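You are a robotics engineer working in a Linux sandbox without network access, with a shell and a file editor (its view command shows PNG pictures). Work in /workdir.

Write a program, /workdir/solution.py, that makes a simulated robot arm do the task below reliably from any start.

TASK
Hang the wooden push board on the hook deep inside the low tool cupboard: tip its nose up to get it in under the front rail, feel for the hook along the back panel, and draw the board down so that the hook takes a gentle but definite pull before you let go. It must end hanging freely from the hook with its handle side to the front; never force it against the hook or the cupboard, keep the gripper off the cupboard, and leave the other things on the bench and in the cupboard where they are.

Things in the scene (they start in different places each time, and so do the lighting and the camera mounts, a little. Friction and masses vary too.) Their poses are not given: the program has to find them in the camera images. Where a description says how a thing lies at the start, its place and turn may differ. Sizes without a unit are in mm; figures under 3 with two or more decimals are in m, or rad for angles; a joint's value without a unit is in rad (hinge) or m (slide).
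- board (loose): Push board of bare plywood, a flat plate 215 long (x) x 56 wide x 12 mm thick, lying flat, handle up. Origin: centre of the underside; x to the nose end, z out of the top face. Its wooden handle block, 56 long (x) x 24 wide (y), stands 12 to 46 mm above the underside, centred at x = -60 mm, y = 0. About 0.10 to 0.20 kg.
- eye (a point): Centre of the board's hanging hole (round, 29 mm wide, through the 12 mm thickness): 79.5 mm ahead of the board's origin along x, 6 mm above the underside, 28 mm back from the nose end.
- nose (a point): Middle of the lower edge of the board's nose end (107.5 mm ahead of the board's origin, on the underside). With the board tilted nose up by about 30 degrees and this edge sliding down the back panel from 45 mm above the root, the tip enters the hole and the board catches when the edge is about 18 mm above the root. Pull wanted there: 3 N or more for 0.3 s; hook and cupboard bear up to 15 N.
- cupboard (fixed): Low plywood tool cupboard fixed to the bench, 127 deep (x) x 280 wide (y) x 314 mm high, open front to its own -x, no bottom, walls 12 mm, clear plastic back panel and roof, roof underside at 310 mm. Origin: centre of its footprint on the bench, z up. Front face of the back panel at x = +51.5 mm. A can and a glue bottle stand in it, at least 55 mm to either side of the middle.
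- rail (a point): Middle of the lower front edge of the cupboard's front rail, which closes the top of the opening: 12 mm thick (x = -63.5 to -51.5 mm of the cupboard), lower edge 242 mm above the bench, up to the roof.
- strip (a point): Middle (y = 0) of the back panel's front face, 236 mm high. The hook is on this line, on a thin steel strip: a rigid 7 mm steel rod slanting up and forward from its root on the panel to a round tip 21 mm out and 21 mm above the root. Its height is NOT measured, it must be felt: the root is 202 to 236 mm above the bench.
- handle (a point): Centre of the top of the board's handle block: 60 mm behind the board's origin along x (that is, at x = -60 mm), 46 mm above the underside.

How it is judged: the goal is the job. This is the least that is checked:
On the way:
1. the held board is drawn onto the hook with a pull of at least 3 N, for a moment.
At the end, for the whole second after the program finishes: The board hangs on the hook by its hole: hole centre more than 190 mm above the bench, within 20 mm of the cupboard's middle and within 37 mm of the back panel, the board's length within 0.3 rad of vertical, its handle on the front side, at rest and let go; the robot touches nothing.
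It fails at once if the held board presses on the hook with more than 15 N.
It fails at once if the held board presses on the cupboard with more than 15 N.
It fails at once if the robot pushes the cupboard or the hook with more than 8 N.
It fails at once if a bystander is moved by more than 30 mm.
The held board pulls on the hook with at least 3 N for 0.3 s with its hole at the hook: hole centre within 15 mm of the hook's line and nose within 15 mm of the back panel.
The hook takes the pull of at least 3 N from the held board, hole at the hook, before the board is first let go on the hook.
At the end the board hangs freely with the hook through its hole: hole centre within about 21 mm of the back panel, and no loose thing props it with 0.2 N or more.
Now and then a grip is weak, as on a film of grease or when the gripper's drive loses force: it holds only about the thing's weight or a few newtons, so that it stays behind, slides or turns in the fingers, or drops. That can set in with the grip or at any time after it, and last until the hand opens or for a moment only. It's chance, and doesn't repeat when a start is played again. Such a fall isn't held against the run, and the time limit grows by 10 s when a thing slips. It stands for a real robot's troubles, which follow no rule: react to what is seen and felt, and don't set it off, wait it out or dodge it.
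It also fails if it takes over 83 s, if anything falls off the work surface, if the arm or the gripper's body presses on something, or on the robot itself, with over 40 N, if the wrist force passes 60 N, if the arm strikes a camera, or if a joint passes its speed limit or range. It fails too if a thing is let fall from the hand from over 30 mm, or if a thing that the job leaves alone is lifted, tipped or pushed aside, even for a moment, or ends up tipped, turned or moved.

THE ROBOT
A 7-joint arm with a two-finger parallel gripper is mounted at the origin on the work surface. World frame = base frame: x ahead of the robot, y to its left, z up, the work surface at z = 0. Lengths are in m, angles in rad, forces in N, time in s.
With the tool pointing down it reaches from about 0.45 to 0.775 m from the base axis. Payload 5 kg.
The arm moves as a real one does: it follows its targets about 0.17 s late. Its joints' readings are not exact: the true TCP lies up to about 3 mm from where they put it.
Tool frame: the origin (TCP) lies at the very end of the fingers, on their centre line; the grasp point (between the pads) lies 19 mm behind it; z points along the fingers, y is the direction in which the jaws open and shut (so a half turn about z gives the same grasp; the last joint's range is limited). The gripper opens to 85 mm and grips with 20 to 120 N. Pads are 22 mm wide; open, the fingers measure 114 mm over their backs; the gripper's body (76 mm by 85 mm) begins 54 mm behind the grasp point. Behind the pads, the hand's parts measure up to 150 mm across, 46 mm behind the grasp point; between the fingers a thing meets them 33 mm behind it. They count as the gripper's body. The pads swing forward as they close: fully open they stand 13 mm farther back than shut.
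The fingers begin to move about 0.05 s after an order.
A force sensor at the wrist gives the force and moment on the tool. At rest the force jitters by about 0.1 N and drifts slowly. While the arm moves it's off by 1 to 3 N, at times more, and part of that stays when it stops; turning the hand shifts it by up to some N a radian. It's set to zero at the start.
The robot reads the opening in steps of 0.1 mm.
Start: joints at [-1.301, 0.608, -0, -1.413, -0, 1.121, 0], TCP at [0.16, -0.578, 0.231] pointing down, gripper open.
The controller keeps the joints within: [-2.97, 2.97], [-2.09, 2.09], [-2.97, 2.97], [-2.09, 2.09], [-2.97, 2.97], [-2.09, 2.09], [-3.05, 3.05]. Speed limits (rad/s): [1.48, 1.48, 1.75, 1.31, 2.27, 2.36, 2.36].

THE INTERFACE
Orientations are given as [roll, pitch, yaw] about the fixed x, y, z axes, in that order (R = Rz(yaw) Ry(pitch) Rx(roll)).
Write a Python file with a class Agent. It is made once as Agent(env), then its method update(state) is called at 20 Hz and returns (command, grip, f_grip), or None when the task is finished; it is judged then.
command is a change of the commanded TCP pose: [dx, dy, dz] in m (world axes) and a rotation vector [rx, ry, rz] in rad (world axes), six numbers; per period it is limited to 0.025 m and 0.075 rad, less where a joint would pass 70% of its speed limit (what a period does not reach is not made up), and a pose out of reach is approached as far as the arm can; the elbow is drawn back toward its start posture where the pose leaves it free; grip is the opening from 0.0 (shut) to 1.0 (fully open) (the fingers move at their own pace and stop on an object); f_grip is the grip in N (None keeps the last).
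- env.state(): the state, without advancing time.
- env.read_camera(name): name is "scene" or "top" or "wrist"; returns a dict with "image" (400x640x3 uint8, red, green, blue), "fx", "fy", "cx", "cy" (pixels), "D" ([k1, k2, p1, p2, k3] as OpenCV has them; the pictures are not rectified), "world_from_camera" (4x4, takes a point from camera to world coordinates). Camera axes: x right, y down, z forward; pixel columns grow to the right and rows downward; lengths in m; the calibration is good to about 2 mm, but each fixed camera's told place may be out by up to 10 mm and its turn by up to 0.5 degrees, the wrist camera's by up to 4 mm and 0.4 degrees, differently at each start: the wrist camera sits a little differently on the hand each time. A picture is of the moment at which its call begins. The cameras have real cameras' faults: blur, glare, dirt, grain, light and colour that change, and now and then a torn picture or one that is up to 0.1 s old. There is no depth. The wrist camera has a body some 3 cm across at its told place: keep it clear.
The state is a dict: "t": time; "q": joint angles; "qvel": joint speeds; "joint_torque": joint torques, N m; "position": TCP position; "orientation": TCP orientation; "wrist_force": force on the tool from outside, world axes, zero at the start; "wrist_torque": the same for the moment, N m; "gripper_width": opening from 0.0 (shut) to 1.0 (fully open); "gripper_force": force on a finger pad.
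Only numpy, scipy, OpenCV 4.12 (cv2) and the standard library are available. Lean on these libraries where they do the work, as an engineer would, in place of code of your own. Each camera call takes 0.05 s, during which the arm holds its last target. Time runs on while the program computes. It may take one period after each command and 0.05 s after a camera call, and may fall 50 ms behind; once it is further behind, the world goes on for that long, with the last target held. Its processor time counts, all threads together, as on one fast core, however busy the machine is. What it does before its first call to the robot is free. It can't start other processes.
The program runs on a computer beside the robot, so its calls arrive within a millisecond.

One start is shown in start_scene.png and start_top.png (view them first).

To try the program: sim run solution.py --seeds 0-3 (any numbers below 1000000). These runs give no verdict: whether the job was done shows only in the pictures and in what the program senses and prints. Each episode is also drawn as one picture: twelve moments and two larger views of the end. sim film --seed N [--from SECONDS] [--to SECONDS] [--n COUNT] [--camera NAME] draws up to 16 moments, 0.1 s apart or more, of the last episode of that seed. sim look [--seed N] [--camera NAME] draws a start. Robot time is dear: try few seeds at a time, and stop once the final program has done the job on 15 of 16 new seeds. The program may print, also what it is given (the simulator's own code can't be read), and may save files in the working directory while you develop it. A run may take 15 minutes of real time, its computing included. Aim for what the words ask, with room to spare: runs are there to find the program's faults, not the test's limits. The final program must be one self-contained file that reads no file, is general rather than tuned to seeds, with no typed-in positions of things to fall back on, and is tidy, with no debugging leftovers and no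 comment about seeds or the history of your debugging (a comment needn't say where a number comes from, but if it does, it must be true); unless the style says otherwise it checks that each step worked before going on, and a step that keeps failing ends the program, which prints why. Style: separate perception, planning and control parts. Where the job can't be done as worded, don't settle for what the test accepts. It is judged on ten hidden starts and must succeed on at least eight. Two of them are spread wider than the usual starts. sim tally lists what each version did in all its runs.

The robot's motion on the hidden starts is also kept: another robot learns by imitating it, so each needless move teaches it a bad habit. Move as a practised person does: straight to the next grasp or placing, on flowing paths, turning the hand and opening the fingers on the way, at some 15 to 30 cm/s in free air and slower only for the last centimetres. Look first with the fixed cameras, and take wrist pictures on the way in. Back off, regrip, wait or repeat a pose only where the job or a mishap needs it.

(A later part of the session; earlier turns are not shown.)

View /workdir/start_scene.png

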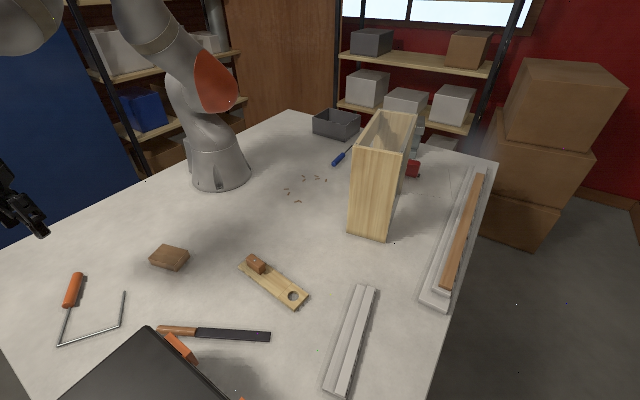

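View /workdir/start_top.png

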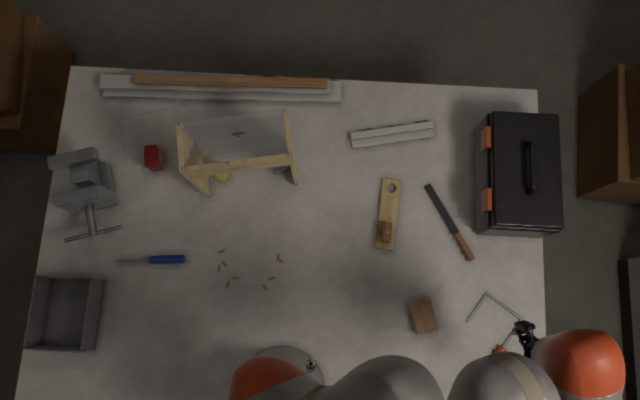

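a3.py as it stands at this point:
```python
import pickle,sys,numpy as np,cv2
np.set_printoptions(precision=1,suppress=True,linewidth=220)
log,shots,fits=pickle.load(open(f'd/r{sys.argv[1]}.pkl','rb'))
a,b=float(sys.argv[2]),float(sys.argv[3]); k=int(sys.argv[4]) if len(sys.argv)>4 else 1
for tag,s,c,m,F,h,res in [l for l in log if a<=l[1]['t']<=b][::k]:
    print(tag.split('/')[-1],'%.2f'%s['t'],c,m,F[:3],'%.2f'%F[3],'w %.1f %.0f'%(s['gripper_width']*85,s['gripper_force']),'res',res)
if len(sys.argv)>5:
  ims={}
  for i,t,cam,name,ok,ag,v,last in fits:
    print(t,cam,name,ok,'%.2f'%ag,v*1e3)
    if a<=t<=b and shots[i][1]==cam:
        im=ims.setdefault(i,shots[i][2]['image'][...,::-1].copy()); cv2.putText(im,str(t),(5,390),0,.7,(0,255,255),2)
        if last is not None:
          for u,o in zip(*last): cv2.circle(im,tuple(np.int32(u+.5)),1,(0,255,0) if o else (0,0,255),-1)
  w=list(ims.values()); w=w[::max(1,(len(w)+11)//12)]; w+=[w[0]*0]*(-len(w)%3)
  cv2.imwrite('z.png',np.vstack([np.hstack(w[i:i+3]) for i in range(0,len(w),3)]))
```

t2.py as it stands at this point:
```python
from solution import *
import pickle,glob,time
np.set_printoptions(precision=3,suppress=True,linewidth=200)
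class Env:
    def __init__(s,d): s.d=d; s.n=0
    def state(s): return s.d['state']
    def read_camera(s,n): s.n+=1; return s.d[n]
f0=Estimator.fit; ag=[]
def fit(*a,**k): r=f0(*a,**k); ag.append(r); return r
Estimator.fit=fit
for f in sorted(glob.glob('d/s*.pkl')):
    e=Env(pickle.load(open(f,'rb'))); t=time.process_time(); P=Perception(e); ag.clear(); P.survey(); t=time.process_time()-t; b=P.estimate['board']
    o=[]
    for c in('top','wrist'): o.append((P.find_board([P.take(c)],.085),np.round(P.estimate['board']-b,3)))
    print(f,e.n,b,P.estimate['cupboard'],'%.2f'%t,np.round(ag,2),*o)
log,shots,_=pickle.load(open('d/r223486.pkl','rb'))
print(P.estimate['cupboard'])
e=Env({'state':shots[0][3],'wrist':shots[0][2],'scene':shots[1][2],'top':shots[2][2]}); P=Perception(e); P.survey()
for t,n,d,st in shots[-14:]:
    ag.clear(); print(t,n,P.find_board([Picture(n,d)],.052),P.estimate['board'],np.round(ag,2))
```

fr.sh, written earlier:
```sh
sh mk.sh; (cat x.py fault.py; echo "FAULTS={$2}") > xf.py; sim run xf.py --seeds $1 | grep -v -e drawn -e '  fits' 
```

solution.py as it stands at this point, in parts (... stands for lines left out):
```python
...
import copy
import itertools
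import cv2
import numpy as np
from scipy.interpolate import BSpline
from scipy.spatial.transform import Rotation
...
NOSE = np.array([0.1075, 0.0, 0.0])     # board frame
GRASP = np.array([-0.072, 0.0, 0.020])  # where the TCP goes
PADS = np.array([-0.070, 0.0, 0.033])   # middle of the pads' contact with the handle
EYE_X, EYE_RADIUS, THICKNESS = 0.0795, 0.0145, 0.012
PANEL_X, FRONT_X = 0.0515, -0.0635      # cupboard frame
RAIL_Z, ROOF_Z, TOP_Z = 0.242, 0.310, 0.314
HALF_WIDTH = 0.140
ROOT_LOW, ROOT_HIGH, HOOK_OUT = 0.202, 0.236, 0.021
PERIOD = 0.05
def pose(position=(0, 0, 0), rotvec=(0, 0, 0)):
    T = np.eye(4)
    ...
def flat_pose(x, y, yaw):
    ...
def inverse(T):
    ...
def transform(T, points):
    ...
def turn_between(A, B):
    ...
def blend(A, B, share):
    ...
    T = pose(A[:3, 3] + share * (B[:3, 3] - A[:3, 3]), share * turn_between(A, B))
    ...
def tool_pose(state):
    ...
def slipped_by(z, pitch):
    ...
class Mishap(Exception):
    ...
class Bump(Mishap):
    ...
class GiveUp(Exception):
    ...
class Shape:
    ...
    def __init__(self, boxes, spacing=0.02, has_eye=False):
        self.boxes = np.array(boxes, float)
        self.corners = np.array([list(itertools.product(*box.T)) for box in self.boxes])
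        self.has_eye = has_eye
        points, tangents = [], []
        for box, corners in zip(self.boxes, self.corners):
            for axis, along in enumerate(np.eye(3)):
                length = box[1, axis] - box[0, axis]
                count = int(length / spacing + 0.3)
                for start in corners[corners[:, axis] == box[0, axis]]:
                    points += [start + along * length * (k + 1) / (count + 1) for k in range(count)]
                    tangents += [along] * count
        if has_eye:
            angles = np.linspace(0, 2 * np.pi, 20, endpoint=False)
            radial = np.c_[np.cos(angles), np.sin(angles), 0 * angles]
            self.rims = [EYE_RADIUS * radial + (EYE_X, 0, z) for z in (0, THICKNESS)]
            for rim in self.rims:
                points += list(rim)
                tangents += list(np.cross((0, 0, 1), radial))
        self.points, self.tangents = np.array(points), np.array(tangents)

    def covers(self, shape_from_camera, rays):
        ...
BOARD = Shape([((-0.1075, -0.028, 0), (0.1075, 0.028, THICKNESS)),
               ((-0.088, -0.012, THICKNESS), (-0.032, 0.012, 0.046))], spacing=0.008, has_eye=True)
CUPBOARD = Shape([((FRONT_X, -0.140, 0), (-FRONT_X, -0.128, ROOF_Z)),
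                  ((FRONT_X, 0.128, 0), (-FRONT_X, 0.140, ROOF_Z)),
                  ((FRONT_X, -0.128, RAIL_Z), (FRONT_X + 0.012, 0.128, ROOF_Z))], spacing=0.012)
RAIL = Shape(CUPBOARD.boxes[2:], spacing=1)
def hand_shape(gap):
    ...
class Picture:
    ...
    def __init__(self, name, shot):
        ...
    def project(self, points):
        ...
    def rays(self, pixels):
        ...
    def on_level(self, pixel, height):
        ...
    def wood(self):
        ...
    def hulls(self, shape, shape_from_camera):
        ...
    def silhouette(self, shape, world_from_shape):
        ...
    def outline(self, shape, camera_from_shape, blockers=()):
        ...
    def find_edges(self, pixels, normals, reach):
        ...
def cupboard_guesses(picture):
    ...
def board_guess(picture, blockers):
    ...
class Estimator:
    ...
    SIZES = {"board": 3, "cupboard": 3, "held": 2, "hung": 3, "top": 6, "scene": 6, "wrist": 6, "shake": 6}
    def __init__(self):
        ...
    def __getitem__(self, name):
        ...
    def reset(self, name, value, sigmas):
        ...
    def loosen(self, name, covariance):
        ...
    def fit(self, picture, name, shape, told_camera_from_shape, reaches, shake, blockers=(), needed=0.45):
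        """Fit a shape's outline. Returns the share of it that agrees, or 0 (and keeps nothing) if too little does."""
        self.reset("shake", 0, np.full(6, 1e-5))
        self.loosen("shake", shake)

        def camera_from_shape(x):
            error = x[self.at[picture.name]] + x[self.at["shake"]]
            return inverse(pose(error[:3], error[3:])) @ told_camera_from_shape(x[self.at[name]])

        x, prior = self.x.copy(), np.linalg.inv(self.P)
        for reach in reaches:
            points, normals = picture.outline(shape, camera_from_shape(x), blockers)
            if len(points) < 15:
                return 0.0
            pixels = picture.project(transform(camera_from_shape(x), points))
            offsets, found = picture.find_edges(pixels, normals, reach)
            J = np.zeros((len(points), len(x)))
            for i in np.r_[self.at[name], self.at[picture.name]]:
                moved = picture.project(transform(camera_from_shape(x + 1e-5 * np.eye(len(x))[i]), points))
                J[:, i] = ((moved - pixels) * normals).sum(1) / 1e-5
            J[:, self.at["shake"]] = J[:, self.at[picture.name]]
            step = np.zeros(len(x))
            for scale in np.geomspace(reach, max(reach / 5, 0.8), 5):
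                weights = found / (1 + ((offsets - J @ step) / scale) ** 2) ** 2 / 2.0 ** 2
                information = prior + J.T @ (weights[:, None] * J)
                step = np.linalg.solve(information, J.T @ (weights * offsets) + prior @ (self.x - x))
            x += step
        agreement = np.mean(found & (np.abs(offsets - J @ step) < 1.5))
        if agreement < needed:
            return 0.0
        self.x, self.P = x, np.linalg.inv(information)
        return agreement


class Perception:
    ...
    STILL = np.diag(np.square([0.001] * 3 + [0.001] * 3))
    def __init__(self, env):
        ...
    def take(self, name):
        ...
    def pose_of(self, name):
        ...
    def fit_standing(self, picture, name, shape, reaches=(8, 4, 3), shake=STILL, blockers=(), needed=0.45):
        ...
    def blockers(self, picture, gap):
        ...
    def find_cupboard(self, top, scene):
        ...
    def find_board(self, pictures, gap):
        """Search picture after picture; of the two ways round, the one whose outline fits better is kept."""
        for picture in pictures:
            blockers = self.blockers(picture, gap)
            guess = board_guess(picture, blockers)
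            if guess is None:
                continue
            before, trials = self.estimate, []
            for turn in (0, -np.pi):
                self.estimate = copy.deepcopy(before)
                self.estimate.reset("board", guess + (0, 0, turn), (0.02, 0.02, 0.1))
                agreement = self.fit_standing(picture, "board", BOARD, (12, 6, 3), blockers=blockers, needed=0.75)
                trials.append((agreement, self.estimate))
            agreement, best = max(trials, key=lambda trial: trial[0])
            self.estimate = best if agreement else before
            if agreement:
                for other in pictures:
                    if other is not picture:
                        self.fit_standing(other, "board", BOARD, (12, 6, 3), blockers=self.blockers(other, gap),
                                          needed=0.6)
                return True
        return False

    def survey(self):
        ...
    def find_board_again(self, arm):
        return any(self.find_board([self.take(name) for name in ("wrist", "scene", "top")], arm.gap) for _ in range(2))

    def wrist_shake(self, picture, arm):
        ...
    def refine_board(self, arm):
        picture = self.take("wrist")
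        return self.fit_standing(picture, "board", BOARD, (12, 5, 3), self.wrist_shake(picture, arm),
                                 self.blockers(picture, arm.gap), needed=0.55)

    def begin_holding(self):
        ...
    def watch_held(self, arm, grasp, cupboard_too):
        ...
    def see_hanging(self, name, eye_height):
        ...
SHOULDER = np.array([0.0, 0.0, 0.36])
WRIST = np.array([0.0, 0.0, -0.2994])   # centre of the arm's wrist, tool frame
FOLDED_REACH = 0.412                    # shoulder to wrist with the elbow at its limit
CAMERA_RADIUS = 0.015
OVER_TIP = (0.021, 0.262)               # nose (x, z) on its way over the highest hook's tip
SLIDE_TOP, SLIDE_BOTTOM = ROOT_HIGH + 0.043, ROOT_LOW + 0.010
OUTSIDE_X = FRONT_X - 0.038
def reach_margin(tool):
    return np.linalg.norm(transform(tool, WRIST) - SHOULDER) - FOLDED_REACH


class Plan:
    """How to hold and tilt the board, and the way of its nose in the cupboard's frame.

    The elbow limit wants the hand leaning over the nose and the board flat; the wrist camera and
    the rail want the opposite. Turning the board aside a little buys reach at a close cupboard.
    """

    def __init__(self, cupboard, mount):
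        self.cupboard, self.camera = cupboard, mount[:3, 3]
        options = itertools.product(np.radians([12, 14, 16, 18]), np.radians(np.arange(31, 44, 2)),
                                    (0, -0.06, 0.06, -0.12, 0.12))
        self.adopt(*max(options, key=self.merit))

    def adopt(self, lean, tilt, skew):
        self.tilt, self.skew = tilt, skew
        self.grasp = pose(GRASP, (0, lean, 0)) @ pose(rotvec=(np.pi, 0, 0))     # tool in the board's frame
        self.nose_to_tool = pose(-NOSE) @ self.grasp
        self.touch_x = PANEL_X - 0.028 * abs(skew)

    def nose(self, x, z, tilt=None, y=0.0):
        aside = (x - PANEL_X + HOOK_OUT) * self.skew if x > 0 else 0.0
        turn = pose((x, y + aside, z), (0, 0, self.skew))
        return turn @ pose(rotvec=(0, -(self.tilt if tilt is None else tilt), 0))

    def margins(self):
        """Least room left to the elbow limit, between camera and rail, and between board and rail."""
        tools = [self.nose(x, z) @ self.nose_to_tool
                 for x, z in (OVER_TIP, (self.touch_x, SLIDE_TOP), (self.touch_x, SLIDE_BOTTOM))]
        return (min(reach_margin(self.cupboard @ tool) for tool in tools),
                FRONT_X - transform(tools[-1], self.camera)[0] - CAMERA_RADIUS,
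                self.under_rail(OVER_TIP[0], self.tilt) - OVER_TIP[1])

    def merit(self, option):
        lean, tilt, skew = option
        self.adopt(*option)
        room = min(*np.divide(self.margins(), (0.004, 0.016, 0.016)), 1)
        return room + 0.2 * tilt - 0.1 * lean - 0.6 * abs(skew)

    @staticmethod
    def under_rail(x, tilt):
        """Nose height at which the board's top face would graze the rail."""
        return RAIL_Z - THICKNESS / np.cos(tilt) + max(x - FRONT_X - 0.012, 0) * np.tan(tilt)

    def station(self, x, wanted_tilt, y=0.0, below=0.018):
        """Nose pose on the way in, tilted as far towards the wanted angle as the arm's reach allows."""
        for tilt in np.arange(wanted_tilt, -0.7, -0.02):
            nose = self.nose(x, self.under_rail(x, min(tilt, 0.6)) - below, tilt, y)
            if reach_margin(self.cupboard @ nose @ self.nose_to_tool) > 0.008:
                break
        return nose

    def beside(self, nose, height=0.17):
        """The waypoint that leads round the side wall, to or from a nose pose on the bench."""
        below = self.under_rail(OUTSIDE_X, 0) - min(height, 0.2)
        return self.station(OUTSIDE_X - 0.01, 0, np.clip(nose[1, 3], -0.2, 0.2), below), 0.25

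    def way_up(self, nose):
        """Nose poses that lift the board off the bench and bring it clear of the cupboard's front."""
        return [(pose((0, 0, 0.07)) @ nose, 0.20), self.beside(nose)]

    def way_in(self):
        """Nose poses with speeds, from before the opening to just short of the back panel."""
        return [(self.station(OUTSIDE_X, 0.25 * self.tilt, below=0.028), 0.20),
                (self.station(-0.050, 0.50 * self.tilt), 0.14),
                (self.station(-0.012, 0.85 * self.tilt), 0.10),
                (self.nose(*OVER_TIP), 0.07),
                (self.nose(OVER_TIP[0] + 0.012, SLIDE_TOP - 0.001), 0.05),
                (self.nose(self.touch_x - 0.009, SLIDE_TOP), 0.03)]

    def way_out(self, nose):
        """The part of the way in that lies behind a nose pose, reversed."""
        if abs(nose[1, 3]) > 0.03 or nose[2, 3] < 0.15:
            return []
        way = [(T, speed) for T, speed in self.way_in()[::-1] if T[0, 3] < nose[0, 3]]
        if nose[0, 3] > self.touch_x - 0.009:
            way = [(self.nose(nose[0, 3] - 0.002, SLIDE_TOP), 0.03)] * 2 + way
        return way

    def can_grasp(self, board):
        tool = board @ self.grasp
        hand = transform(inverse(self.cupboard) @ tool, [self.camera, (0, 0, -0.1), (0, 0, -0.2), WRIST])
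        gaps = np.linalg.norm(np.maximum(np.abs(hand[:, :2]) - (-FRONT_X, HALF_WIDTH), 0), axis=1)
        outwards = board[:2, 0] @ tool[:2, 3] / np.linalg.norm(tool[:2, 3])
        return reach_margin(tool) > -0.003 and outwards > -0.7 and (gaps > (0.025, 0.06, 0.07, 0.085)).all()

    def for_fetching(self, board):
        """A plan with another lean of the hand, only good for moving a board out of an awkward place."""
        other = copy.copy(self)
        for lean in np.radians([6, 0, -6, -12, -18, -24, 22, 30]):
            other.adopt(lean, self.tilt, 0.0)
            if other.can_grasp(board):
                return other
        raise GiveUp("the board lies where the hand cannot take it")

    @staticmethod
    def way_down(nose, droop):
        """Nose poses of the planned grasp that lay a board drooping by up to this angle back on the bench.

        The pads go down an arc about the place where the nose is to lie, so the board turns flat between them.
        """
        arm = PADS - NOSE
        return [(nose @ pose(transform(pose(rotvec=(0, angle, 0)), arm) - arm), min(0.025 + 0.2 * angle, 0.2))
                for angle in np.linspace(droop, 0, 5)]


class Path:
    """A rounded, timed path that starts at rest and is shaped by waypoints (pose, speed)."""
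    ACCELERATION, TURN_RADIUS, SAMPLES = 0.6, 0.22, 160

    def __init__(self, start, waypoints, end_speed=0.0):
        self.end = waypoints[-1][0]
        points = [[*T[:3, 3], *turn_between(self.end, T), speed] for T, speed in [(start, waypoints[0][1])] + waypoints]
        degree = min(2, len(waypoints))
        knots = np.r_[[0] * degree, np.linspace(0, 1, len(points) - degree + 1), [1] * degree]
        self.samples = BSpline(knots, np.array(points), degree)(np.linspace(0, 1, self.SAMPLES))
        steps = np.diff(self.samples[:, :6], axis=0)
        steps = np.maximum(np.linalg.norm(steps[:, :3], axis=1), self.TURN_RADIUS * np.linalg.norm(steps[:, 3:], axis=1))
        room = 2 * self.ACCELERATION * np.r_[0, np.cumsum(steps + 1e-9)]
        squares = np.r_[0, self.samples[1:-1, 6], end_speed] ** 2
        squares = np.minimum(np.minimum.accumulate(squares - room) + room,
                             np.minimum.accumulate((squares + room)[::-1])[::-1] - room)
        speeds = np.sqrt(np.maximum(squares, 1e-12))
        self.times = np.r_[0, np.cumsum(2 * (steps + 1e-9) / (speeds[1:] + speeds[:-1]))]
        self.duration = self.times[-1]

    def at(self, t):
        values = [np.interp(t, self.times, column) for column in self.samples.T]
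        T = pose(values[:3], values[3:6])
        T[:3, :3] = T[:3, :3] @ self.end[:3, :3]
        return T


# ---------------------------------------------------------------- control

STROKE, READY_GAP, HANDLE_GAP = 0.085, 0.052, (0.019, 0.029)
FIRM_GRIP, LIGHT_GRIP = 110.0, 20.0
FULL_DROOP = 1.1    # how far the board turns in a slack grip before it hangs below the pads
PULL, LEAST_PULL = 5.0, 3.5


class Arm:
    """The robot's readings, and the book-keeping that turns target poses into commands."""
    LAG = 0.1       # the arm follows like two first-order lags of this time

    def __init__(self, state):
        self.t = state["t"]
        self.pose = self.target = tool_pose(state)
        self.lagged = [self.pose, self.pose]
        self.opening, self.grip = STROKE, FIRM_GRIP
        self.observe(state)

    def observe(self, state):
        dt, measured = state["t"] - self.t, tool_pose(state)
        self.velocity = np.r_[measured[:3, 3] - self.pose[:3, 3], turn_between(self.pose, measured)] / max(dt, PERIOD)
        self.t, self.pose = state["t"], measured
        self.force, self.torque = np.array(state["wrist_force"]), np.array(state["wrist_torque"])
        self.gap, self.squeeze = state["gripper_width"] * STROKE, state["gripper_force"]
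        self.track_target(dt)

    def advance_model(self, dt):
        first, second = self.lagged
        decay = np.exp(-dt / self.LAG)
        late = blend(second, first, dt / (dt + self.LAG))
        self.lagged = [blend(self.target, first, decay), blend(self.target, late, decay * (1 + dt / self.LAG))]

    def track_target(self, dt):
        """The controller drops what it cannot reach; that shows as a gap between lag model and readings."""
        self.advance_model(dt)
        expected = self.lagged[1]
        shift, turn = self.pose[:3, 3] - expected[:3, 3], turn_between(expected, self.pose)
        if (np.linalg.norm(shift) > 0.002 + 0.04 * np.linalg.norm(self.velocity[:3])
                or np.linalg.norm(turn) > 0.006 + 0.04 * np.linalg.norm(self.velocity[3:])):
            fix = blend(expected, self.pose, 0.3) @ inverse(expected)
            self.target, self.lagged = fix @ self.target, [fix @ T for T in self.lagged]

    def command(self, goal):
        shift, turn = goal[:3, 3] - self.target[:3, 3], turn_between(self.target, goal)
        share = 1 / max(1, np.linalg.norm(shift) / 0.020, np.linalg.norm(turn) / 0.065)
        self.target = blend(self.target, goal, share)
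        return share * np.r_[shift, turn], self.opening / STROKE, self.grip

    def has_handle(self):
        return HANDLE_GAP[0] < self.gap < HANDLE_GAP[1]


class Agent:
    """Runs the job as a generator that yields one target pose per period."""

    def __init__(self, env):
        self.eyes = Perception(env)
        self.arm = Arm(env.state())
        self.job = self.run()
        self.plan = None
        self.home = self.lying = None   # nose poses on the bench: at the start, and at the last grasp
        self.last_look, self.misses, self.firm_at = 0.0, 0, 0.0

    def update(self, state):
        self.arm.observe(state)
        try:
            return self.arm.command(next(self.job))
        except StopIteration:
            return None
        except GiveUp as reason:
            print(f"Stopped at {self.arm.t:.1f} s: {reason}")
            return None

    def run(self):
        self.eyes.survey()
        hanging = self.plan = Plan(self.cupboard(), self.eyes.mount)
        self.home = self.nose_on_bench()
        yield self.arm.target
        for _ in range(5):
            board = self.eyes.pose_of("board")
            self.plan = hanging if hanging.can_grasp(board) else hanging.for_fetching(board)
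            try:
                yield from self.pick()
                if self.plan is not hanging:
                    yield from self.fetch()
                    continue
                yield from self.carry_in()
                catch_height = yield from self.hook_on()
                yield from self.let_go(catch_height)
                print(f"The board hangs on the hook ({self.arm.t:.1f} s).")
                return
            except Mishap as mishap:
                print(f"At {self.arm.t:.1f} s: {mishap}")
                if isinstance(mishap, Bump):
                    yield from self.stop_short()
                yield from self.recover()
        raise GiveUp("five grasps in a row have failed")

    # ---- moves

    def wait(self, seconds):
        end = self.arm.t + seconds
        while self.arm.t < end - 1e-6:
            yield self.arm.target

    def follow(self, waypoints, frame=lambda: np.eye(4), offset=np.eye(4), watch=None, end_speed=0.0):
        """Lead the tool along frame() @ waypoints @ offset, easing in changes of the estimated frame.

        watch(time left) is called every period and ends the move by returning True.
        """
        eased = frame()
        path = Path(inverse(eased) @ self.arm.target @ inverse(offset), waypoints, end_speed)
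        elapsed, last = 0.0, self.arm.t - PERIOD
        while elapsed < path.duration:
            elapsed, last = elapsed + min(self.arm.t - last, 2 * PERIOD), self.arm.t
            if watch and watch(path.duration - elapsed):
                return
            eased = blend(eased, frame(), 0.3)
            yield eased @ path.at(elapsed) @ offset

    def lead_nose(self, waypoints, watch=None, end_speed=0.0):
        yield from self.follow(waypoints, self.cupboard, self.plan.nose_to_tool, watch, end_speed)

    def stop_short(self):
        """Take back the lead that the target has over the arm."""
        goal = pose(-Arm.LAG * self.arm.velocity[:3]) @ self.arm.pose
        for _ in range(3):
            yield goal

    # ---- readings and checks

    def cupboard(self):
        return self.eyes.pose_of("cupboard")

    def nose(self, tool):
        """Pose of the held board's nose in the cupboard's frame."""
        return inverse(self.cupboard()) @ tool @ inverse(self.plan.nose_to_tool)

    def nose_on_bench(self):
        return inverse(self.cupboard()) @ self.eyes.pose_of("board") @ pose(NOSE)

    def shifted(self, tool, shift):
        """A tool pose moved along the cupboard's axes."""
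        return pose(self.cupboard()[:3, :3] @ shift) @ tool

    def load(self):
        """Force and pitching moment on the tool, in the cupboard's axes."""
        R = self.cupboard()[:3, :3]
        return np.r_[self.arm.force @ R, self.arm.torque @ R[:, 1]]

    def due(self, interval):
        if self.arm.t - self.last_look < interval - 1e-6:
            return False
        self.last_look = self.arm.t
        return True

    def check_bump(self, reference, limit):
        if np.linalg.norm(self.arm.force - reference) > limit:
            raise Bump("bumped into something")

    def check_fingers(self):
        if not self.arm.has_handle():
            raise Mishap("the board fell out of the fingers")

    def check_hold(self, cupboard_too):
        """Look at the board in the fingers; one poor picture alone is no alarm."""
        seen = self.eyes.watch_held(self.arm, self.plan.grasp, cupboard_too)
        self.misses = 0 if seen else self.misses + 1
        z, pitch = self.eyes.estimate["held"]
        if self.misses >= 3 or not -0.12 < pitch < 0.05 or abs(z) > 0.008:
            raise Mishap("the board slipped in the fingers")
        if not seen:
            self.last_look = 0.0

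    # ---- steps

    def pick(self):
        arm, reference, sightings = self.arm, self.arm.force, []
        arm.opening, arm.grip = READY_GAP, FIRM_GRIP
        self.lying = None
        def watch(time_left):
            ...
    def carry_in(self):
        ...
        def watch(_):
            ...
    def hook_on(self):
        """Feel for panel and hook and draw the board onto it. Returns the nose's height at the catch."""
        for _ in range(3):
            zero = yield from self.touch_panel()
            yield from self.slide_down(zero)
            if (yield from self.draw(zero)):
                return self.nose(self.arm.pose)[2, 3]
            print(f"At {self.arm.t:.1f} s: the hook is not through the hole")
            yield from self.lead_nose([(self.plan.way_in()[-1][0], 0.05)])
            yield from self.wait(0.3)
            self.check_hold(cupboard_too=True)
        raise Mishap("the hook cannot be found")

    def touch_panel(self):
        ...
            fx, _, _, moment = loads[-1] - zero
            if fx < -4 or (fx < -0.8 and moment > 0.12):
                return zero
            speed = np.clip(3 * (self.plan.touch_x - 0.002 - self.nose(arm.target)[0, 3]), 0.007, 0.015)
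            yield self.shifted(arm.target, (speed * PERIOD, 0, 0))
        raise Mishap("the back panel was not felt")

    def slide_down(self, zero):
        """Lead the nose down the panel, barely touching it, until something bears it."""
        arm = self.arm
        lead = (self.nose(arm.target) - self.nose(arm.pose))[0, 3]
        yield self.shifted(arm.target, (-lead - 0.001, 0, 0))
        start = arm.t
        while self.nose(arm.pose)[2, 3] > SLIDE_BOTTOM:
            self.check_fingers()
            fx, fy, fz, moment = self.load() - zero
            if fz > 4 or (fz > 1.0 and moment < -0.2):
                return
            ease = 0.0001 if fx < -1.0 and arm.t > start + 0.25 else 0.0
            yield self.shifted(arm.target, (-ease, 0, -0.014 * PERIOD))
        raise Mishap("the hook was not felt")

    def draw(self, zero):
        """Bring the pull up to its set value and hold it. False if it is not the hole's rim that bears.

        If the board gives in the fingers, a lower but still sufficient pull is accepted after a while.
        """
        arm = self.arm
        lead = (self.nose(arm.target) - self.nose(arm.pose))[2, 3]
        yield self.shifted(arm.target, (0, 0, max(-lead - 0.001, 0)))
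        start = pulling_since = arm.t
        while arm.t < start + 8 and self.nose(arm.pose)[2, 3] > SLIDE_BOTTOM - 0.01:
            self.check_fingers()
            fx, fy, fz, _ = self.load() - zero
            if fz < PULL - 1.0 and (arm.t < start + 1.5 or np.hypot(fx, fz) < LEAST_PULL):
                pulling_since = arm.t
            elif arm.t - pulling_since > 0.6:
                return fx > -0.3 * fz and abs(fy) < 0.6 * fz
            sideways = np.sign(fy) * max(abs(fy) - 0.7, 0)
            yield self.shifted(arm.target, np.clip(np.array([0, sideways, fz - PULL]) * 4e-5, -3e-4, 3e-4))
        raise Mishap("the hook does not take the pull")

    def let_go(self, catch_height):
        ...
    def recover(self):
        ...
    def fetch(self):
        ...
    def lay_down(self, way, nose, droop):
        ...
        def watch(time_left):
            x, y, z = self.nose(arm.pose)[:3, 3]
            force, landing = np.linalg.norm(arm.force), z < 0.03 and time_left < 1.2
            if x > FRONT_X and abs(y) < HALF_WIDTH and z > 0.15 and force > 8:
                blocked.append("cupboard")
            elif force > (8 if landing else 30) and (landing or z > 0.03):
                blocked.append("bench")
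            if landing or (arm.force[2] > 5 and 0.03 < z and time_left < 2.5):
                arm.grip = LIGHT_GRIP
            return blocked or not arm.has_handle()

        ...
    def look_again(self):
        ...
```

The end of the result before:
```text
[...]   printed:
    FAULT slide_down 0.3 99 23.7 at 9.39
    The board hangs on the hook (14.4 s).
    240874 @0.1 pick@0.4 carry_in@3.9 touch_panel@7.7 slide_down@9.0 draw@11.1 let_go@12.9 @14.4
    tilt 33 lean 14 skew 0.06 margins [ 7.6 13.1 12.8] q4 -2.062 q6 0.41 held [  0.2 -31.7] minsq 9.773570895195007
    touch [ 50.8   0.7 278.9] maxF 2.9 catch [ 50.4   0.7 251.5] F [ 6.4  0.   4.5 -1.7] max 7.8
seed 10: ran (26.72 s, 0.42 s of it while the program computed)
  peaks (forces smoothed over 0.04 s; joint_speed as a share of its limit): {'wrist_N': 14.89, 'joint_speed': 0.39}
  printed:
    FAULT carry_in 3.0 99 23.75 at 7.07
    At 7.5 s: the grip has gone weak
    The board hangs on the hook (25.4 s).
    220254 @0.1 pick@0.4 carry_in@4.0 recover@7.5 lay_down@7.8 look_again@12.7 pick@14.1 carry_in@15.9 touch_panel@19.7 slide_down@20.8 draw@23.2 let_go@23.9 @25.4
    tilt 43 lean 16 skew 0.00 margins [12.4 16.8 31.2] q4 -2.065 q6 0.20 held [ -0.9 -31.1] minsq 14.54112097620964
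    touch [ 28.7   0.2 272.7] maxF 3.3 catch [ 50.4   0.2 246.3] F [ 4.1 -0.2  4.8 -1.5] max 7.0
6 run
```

```bash
cd /workdir; python3 a3.py 205382 9.6 11.9 2; sim film --seed 7 --from 9.5 --to 12.5 --n 12 --camera scene;  python3 a3.py 217484 10.5 13.2 8 v | grep -v held
```

View /workdir/z.png

```text
lay_down 9.62 [   8.4 -384.5  107.9] [  -8.4 -357.   122. ] [-0.8  1.3 -1.1] -0.30 w 21.9 108 res [ 1.2 -1.4 -0.4]
lay_down 9.72 [  15.5 -396.   101.8] [  -0.4 -369.7  115.5] [ 0.3  0.1 -1.7] -0.31 w 21.9 108 res [ 1.1 -1.4 -0.4]
lay_down 9.82 [  22.3 -407.1   95.8] [   7.2 -381.9  109.2] [-0.1 -0.9 -1.9] -0.33 w 21.9 108 res [ 1.1 -1.4 -0.4]
lay_down 9.92 [  28.6 -417.7   90. ] [  14.5 -393.6  103. ] [ 0.5 -0.7 -1.6] -0.31 w 21.9 108 res [ 1.  -1.3 -0.4]
lay_down 10.02 [  34.4 -427.7   84.1] [  21.3 -404.7   97.1] [-0.1  1.7 -2.2] -0.31 w 21.9 108 res [ 1.  -1.3 -0.4]
lay_down 10.12 [  39.4 -437.2   78.2] [  27.6 -415.4   91.1] [ 0.7 -0.  -2.3] -0.31 w 21.9 108 res [ 0.9 -1.3 -0.4]
lay_down 10.22 [  42.6 -445.9   71.3] [  33.3 -425.6   85.2] [-0.9  0.8 -2.1] -0.33 w 21.9 108 res [ 0.9 -1.3 -0.4]
lay_down 10.32 [  37.8 -448.7   62.5] [  38.2 -435.1   79.1] [ 0.1  0.1 -2.1] -0.37 w 21.9 108 res [ 1.3 -1.6 -0.2]
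lay_down 10.42 [  33.4 -450.6   54.4] [  39.7 -442.6   71.9] [ 0.2 -1.1 -0.5] -0.36 w 21.9 108 res [ 1.6 -2.2 -0.1]
lay_down 10.52 [  29.8 -452.2   46.9] [  37.4 -447.    63.8] [-1.5  0.1  5.6] -0.50 w 21.9 109 res [ 0.9 -1.6 -0.5]
lay_down 10.62 [  26.8 -453.5   40. ] [  34.2 -449.8   56.2] [ 0.7 -0.9  5.6] -1.26 w 21.9 109 res [ 0.5 -1.1 -0.5]
lay_down 10.72 [  24.4 -454.5   33.8] [  30.9 -451.7   48.7] [-0.9  0.2  4.9] -1.25 w 21.9 109 res [ 0.2 -0.7 -0.5]
lay_down 10.82 [  22.5 -455.4   28.1] [  27.6 -453.1   41.4] [-1.1  0.5 -0.9] -0.28 w 23.6 15 res [-0.3 -0.4 -0.8]
lay_down 10.92 [  20.9 -456.1   22.9] [  25.1 -454.2   35.1] [-0.   0.3  0.6] -0.51 w 23.4 25 res [-0.3 -0.2 -0.7]
lay_down 11.02 [  19.6 -456.6   18.3] [  23.2 -455.1   29.4] [0.1 0.7 0.8] -0.50 w 23.4 25 res [-0.2 -0.2 -0.6]
lay_down 11.12 [  18.5 -457.1   14.1] [  21.4 -455.9   24.1] [-0.8  0.4  0.1] -0.47 w 23.4 25 res [-0.2 -0.1 -0.6]
lay_down 11.22 [  17.6 -457.5   10.3] [  20.  -456.5   19.3] [-1.1 -0.7  0.8] -0.48 w 23.4 25 res [-0.2 -0.1 -0.6]
lay_down 11.32 [  16.8 -457.9    6.9] [  18.9 -457.    15.1] [ 0.3 -0.6  1. ] -0.59 w 23.4 25 res [-0.1 -0.1 -0.5]
lay_down 11.42 [  16.1 -458.2    3.9] [  17.9 -457.4   11.2] [-0.2 -0.2  0.6] -0.57 w 23.4 25 res [-0.  -0.1 -0.5]
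lay_down 11.52 [  15.5 -458.4    1.5] [  17.1 -457.8    7.8] [-0.   0.   0.6] -0.61 w 23.4 25 res [ 0.  -0.1 -0.4]
stop_short 11.62 [  17.4 -457.6    9.3] [  16.8 -458.1    5.8] [ 0.3 12.1 57.2] 2.37 w 23.4 33 res [ 0.2 -0.1 -0.2]
look_again 11.72 [  17.4 -457.6    9.3] [  16.9 -457.9    6.4] [-0.2 -0.5 -1.2] -0.36 w 23.4 25 res [ 0.1 -0.1 -0.4]
look_again 11.82 [  17.4 -457.6    9.3] [  17.1 -457.7    8. ] [-0.2 -0.2  0.2] -0.27 w 29.3 0 res [0.  0.  0.1]
picture: /workdir/pics/part_4_7.png
look_again 10.54 [  -7.2 -391.1   66.7] [  -7.2 -391.1   26.9] [ 0.6  1.1 -1.4] -0.28 w 51.9 0 res [ 0.  -0.  -0.8]
look_again 10.94 [  -7.2 -391.1  100. ] [  -7.  -391.2   90.3] [-1.1 -0.2  1.9] -0.26 w 51.9 0 res [ 0.3 -0.1  2.6]
pick 11.68 [ -10.2 -390.1   81.6] [  -6.5 -391.3   99.6] [ 0.1 -0.1  0.8] -0.27 w 51.9 0 res [ 0.4 -0.2  2. ]
pick 12.13 [ -16.9 -388.    10.8] [ -15.4 -388.5   40. ] [ 0.1 -0.3 -0. ] -0.29 w 51.9 0 res [-0.1  0.  -1.4]
pick 12.53 [ -16.9 -388.     0. ] [ -17.2 -387.9    1.6] [-0.5  0.  -0.1] -0.29 w 51.9 0 res [-0.3  0.1 -2.4]
carry_in 12.93 [ -17.  -387.9    4.3] [ -17.1 -387.9   -0.5] [-1.3  0.2 13.5] 0.50 w 22.2 107 res [-0.1  0.1 -0.8]
0.1 top cupboard 0.888235294117647 0.89 [644.2 152.9 -36.4]
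0.1 scene cupboard 0.7251908396946565 0.73 [642.5 154.4 -40.3]
0.1 scene board 0.8387096774193549 0.84 [ 515.2 -205.6 2853.4]
0.1 scene board 0.9894736842105263 0.99 [ 516.2 -205.5 -279.2]
0.1 top board 1.0 1.00 [ 516.4 -205.4 -284.3]
2.29 wrist board 0.5833333333333334 0.58 [ 515.1 -204.1 -283.6]
2.54 wrist board 0.7547169811320755 0.75 [ 514.8 -203.5 -282.8]
2.79 wrist board 0.88 0.88 [ 514.8 -202.9 -280.6]
3.04 wrist board 0.8958333333333334 0.90 [ 515.3 -202.1 -278.8]
3.29 wrist board 0.9183673469387755 0.92 [ 515.3 -202.5 -280.9]
11.34 wrist board 0.0 0.75 [ 505.  -200.  2792.5]
11.34 wrist board 0.7833333333333333 0.78 [ 505.5 -197.9 -285. ]
11.34 scene board 0.7473684210526316 0.75 [ 506.5 -198.4 -283.8]
11.34 top board 0.0 0.09 [ 506.5 -198.4 -283.8]
11.48 wrist board 0.7666666666666667 0.77 [ 506.3 -198.2 -283.5]
11.58 wrist board 0.7833333333333333 0.78 [ 506.2 -198.2 -283.3]
11.83 wrist board 0.8070175438596491 0.81 [ 506.  -198.1 -283.3]
15.68 wrist cupboard 0.9032258064516129 0.90 [643.4 157.1 -42.2]
15.98 wrist cupboard 0.7931034482758621 0.79 [645.4 156.6 -42.5]
16.28 wrist cupboard 0.0 0.44 [645.4 156.6 -42.5]
16.58 wrist cupboard 0.7142857142857143 0.71 [646.3 156.2 -43.9]
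16.88 wrist cupboard 0.7164179104477612 0.72 [646.3 156.1 -43.9]
22.28 top hung 0.9384615384615385 0.94 [  0.6 217.9 -14.8]
22.48 top hung 0.9846153846153847 0.98 [  0.4 217.8   0.7]
```

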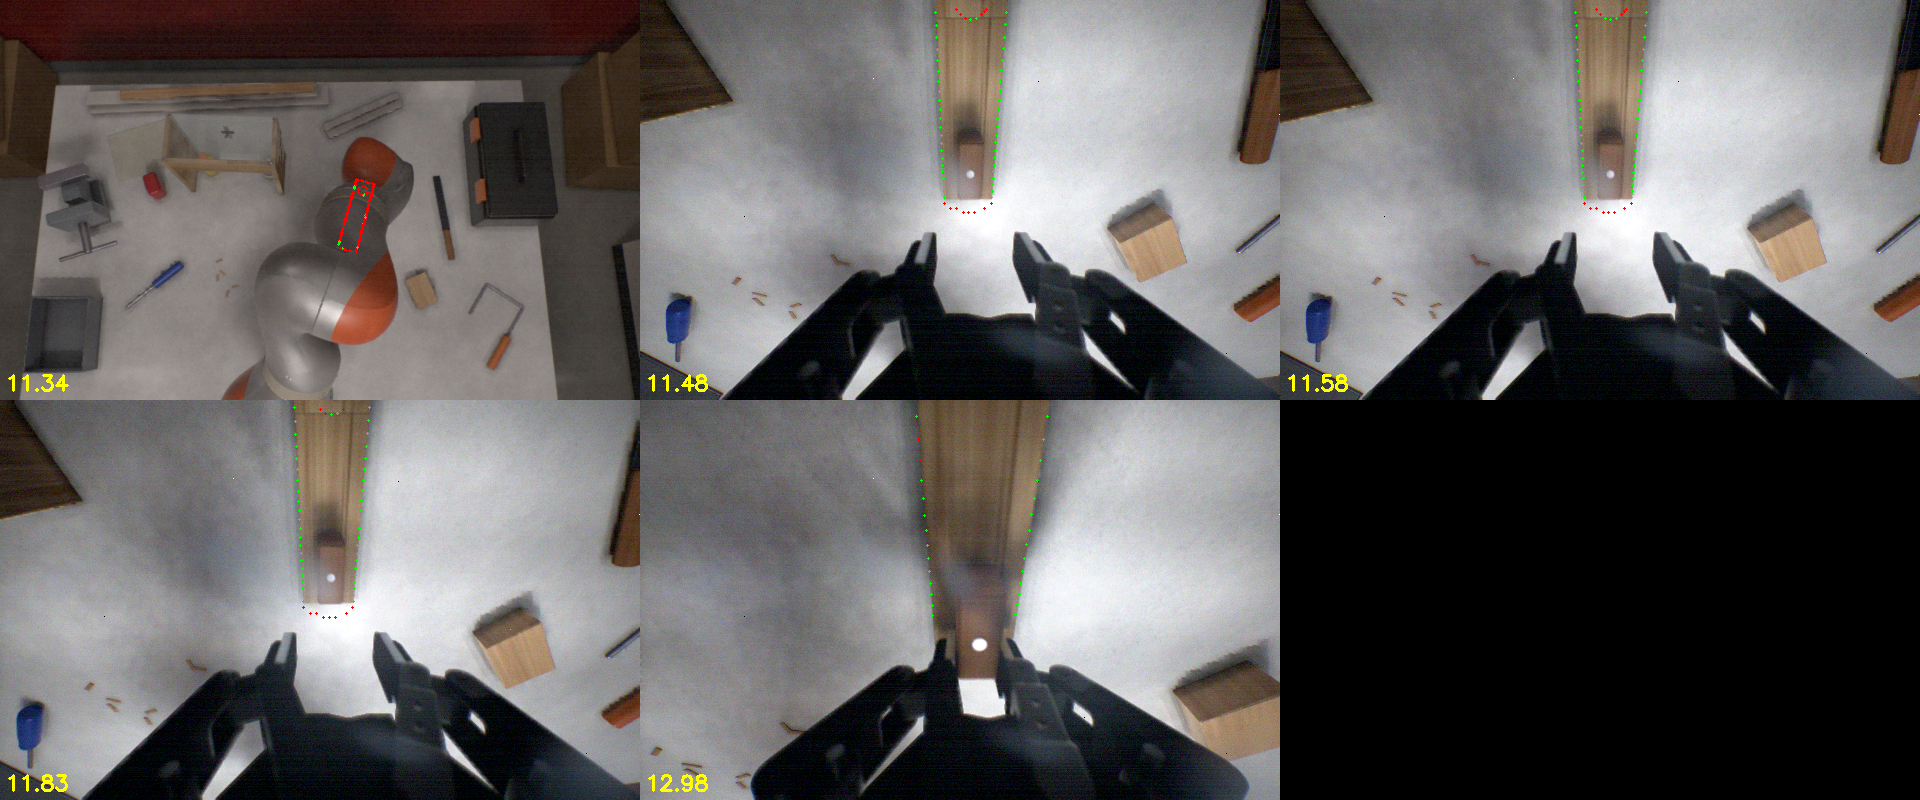

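```bash
cd /workdir; python3 - <<'E'
s=open('solution.py').read()
def rep(a,b):
    global s
    assert s.count(a)==1,(s.count(a),a)
    s=s.replace(a,b)
rep('''        agreement = np.mean(found & (np.abs(offsets - J @ step) < 1.5))
''','''        alike = (np.abs(normals @ normals.T) > 0.8).sum(1)      # long edges must not outvote the short ones
        agreement = np.average(found & (np.abs(offsets - J @ step) < 2), weights=1 / (alike + 6))
''')
rep('''agreement = self.fit_standing(picture, "board", BOARD, (12, 6, 3), blockers=blockers, needed=0.75)''','''reaches = (24, 12, 6, 3) if picture.name == "wrist" else (12, 6, 3)
                agreement = self.fit_standing(picture, "board", BOARD, reaches, blockers=blockers, needed=0.75)''')
rep('("wrist", "scene", "top")','("scene", "top", "wrist")')
rep('(12, 5, 3), self.wrist_shake','(16, 6, 3), self.wrist_shake')
rep('''min(0.025 + 0.2 * angle, 0.2))
                for angle in np.linspace(droop, 0, 5)]''','''min(0.25 * angle, 0.2))
                for angle in np.linspace(max(droop, 0.1), 0.06, 5)]''')
rep('''so the board turns flat between them.
''','''so the board turns flat between them.
        They stop a centimetre short, as the board may have slid down in the fingers.
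''')
rep('''force > (8 if landing else 30)''','''force > (6 if landing else 30)''')
rep('''z < 0.03 and time_left < 1.2''','''z < 0.03 and time_left < 1.5''')
rep('''    def command(self, goal):
''','''    def command(self, goal):
        outwards = transform(goal, WRIST) - SHOULDER
        goal = pose(outwards * max((FOLDED_REACH + 0.002) / np.linalg.norm(outwards) - 1, 0)) @ goal
''')
rep("-0.014 * PERIOD","-0.013 * PERIOD"); rep("max(-lead - 0.001, 0)","max(-lead - 0.0007, 0)")
rep('''            self.rims = [EYE_RADIUS * radial + (EYE_X, 0, z) for z in (0, THICKNESS)]
            for rim in self.rims:
                points += list(rim)''','''            for z in (0, THICKNESS):
                points += list(EYE_RADIUS * radial + (EYE_X, 0, z))''')
open('solution.py','w').write(s)
E
cat >> t2.py <<'E'
print('empty cupboard seen as hanging:',[ (lambda P:(P.survey(),P.see_hanging('top',.22))[1])(Perception(Env(pickle.load(open(f,'rb'))))) for f in sorted(glob.glob('d/s*.pkl'))])
log,shots,_=pickle.load(open('d/r217484.pkl','rb'))
e=Env({'state':shots[0][3],'wrist':shots[0][2],'scene':shots[1][2],'top':shots[2][2]}); P=Perception(e); P.survey()
for t,n,d,st in shots:
  if 11<t<11.5: ag.clear(); print(t,n,P.find_board([Picture(n,d)],.052),P.estimate['board'],np.round(ag,2))
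for f in glob.glob('d/r*.pkl'):
    log=pickle.load(open(f,'rb'))[0]; L=lambda n:np.array([l[4] for l in log if l[0].endswith(n)])
    print(f,np.median(L('slide_down')[5:-4],0)-np.median(L('panel'),0),L('slide_down')[8:-4].std(0),np.sort(np.linalg.norm(L('carry_in')[:,:3],axis=1))[-12::3],np.sort(np.linalg.norm(L('pick')[:,:3],axis=1))[-6:])
E
OMP_NUM_THREADS=1 python3 t2.py | cut -c1-230
```

```text
d/s205382.pkl 5 [ 0.497 -0.333  0.316] [ 0.628  0.158 -0.097] 0.65 [0.79 0.88 0.97 0.   1.   1.   0.   0.   0.  ] (True, array([ 0.001, -0.001,  0.005])) (False, array([ 0.001, -0.001,  0.005]))
d/s217484.pkl 5 [ 0.516 -0.205 -0.285] [ 0.642  0.156 -0.042] 0.70 [0.85 0.73 0.9  1.   1.   0.81 1.  ] (True, array([ 0.   ,  0.   , -0.004])) (False, array([ 0.   ,  0.   , -0.004]))
d/s220254.pkl 5 [ 0.5   -0.261  0.119] [ 0.667  0.053 -0.13 ] 0.54 [0.88 0.71 1.   0.   1.   1.   0.   0.   0.  ] (True, array([-0.001,  0.   , -0.005])) (False, array([-0.001,  0.   , -0.005]))
d/s221526.pkl 5 [ 0.493 -0.334 -0.121] [0.663 0.171 0.186] 0.52 [0.95 0.88 0.81 1.   1.   0.   1.   0.   0.9 ] (True, array([-0.001,  0.002, -0.002])) (True, array([0.005, 0.008, 0.022]))
d/s222851.pkl 5 [ 0.495 -0.261  0.211] [ 0.622  0.058 -0.168] 0.54 [0.95 0.83 1.   0.   1.   1.   0.81 0.   0.  ] (True, array([ 0.   , -0.   , -0.005])) (False, array([ 0.   , -0.   , -0.005]))
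d/s223486.pkl 5 [ 0.542 -0.265  0.272] [0.609 0.249 0.116] 0.55 [0.87 0.86 1.   0.76 1.   1.   0.   0.   0.  ] (True, array([-0.001, -0.001, -0.004])) (False, array([-0.001, -0.001, -0.004]))
d/s227113.pkl 5 [ 0.532 -0.267  0.275] [ 0.658  0.106 -0.204] 0.51 [0.73 0.46 1.   0.79 1.   1.   0.   0.   0.  ] (True, array([-0.   ,  0.   , -0.003])) (False, array([-0.   ,  0.   , -0.003]))
d/s227442.pkl 5 [ 0.518 -0.269  0.053] [ 0.621  0.222 -0.071] 0.52 [0.89 0.52 1.   0.77 1.   1.   0.   0.84 0.  ] (True, array([-0.001, -0.   , -0.007])) (True, array([0.003, 0.004, 0.029]))
d/s229808.pkl 5 [ 0.54  -0.339  0.548] [ 0.614  0.209 -0.128] 0.53 [0.94 0.84 1.   0.   1.   1.   0.78 0.83 0.  ] (True, array([-0.   ,  0.001, -0.003])) (True, array([0.009, 0.008, 0.01 ]))
d/s232773.pkl 5 [ 0.429 -0.232 -0.106] [ 0.604  0.111 -0.187] 0.47 [0.84 0.89 0.82 1.   0.91 0.   0.91] (True, array([-0.   ,  0.001, -0.001])) (False, array([-0.   ,  0.001, -0.001]))
d/s239036.pkl 5 [ 0.548 -0.325  0.453] [ 0.664  0.094 -0.17 ] 0.54 [0.92 0.91 1.   0.81 1.   1.   0.77 1.   0.  ] (True, array([-0.   ,  0.001, -0.004])) (True, array([0.007, 0.006, 0.02 ]))
d/s240874.pkl 5 [ 0.505 -0.293  0.281] [0.64  0.072 0.104] 0.54 [0.92 0.6  1.   0.76 1.   1.   0.82 0.   0.  ] (True, array([ 0.   ,  0.   , -0.005])) (False, array([ 0.   ,  0.   , -0.005]))
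d/s247624.pkl 5 [ 0.556 -0.256 -0.236] [ 0.676  0.173 -0.099] 0.47 [0.89 0.58 0.81 1.   1.   0.86 1.   0.   0.86] (True, array([ 0.001,  0.   , -0.001])) (True, array([-0.002, -0.   ,  0.022]))
d/s251291.pkl 5 [ 0.551 -0.261  0.221] [0.638 0.123 0.04 ] 0.48 [0.91 0.84 1.   0.76 1.   1.   0.78 0.   0.  ] (True, array([-0.001, -0.001, -0.003])) (False, array([-0.001, -0.001, -0.003]))
d/s252235.pkl 5 [ 0.547 -0.298  0.276] [ 0.679  0.183 -0.055] 0.50 [0.92 0.91 1.   0.   1.   1.   0.79 0.92 0.  ] (True, array([ 0.   ,  0.001, -0.002])) (True, array([0.007, 0.005, 0.015]))
d/s255484.pkl 5 [ 0.44  -0.276 -0.54 ] [ 0.657  0.172 -0.181] 0.55 [0.96 0.9  0.   1.   1.   0.79 1.  ] (True, array([ 0.   , -0.   ,  0.002])) (False, array([ 0.   , -0.   ,  0.002]))
[ 0.657  0.172 -0.181]
20.2917 wrist False [ 0.542 -0.265  0.272] []
20.5917 wrist False [ 0.542 -0.265  0.272] [0. 0.]
20.8917 wrist False [ 0.542 -0.265  0.272] [0. 0.]
21.1917 wrist False [ 0.542 -0.265  0.272] [0. 0.]
21.4917 wrist False [ 0.542 -0.265  0.272] [0. 0.]
21.7917 wrist False [ 0.542 -0.265  0.272] [0. 0.]
22.0917 wrist False [ 0.542 -0.265  0.272] [0. 0.]
22.3917 wrist False [ 0.542 -0.265  0.272] []
22.6917 wrist False [ 0.542 -0.265  0.272] []
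22.9917 wrist False [ 0.542 -0.265  0.272] []
23.2917 wrist False [ 0.542 -0.265  0.272] []
23.5917 wrist False [ 0.542 -0.265  0.272] []
30.5417 top False [ 0.542 -0.265  0.272] [0. 0.]
30.7417 top False [ 0.542 -0.265  0.272] [0. 0.]
empty cupboard seen as hanging: [None, None, None, None, None, None, None, None, None, None, None, None, None, None, None, None]
11.2417 wrist False [ 0.516 -0.205 -0.284] [0. 0.]
11.2917 scene True [ 0.516 -0.206 -0.277] [0.84 1.  ]
11.3417 top False [ 0.516 -0.206 -0.277] [0. 0.]
11.4833 wrist False [ 0.516 -0.206 -0.277] [0. 0.]
d/r223486.pkl [0.198 0.155 0.059 0.004] [0.221 0.212 0.16  0.009] [ 3.676  3.952  4.551 10.15 ] [2.97  3.008 3.072 3.364 3.39  3.772]
d/r205382.pkl [ 0.086 -0.164  0.131 -0.001] [0.177 0.218 0.234 0.009] [ 4.173  4.457  4.554 10.865] [2.997 3.036 3.065 3.304 3.399 3.672]
d/r220254.pkl [ 0.07   0.074 -0.039  0.002] [0.211 0.205 0.241 0.01 ] [ 3.42   3.612  4.341 13.238] [2.464 2.519 2.599 2.799 4.944 8.645]
d/r217484.pkl [0.104 0.116 0.034 0.012] [0.226 0.199 0.245 0.009] [ 3.668  3.813  3.954 13.578] [3.023 3.043 3.085 3.441 3.643 4.455]
d/r227442.pkl [ 0.066 -0.154  0.043 -0.005] [0.251 0.187 0.318 0.011] [ 3.48   3.763  4.045 13.083] [2.741 2.957 3.388 3.654 3.79  6.317]
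d/r240874.pkl [-0.023 -0.121  0.124  0.005] [0.222 0.138 0.197 0.011] [3.265 3.404 3.621 4.437] [2.324 2.381 2.561 3.126 3.173 3.454]
```

```bash
cd /workdir; python3 - <<'E'
s=open('solution.py').read()
i=s.index("        seen = self.eyes.watch_held(self.arm"); j=s.index("    # ---- steps")
s=s[:i]+'''        seen = self.eyes.watch_held(self.arm, self.plan.grasp, cupboard_too)
        z, pitch = self.eyes.estimate["held"]
        if seen and -0.12 < pitch < 0.05 and abs(z) < 0.008:     # glare swells the outline, which reads as nose up
            self.misses = 0
            return
        self.misses, self.last_look = self.misses + 1, 0.0
        if self.misses >= 3:
            raise Mishap("the board slipped in the fingers")

'''+s[j:]
s=s.replace("len(points) < 15","len(points) < 10")
open('solution.py','w').write(s)
E
rm d/r*; sh fr.sh 6-9 "217484:('carry_in',1.3,99,23.85),205382:('carry_in',2.4,0.12,23.9),223486:('carry_in',3.5,99,23.9),240874:('slide_down',0.3,99,23.82)"
```

```text
seed 6: stopped at 15.94 s: the force at the wrist passed 60 N (15.94 s, 1.09 s of it while the program computed)
  peaks (forces smoothed over 0.04 s; joint_speed as a share of its limit): {'wrist_N': 62.27, 'joint_speed': 0.51}
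  printed:
    FAULT carry_in 1.3 99 23.85 at 5.62
    At 6.0 s: the grip has gone weak
seed 7: ran (27.94 s, 0.34 s of it while the program computed)
  peaks (forces smoothed over 0.04 s; joint_speed as a share of its limit): {'wrist_N': 12.5, 'joint_speed': 0.42}
  printed:
    FAULT carry_in 2.4 0.12 23.9 at 6.25
    At 6.8 s: the board slipped in the fingers
    The board hangs on the hook (26.6 s).
    205382 @0.1 pick@0.4 carry_in@3.8 recover@6.8 lay_down@7.0 stop_short@11.2 look_again@11.3 pick@12.8 carry_in@14.6 touch_panel@19.0 slide_down@20.0 draw@24.4 let_go@25.1 @26.6
    tilt 43 lean 16 skew 0.00 margins [ 4.6 16.8 31.2] q4 -2.070 q6 0.19 held [0.4 5.1] minsq 0.9423320274800062
    touch [-46.2  -0.5 215.6] maxF 3.2 catch [ 50.1   0.4 223.6] F [ 3.6 -0.4  5.4 -1.5] max 7.8
seed 8: ran (24.24 s, 0.54 s of it while the program computed)
  peaks (forces smoothed over 0.04 s; joint_speed as a share of its limit): {'wrist_N': 12.73, 'joint_speed': 0.36}
  printed:
    At 5.5 s: the board slipped in the fingers
    FAULT carry_in 3.5 99 23.9 at 7.84
    The board hangs on the hook (22.9 s).
    223486 @0.1 pick@0.6 carry_in@4.3 recover@5.5 lay_down@5.7 look_again@8.3 pick@9.8 carry_in@11.6 touch_panel@16.1 slide_down@17.4 draw@20.6 let_go@21.4 @22.9
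    tilt 43 lean 16 skew 0.00 margins [ 7.  16.8 31.2] q4 -2.069 q6 0.19 held [  0.  -32.6] minsq 0.0
    touch [ -65.6 -346.5  118.7] maxF 4.9 catch [ 52.4  -0.4 238. ] F [ 5.3  0.   5.  -1.5] max 7.4
seed 9: ran (16.13 s, 0.18 s of it while the program computed)
  peaks (forces smoothed over 0.04 s; joint_speed as a share of its limit): {'wrist_N': 12.82, 'joint_speed': 0.37}
  printed:
    FAULT slide_down 0.3 99 23.82 at 9.48
    The board hangs on the hook (14.8 s).
    240874 @0.1 pick@0.4 carry_in@3.9 touch_panel@7.7 slide_down@9.1 draw@11.1 let_go@13.3 @14.8
    tilt 33 lean 14 skew 0.06 margins [ 7.6 13.1 12.8] q4 -2.062 q6 0.42 held [  0.3 -29.7] minsq 3.391546569764614
    touch [ 51.2   0.7 278.9] maxF 2.9 catch [ 50.6   0.7 251.8] F [ 5.8 -0.1  3.5 -1.4] max 7.0
4 run
```

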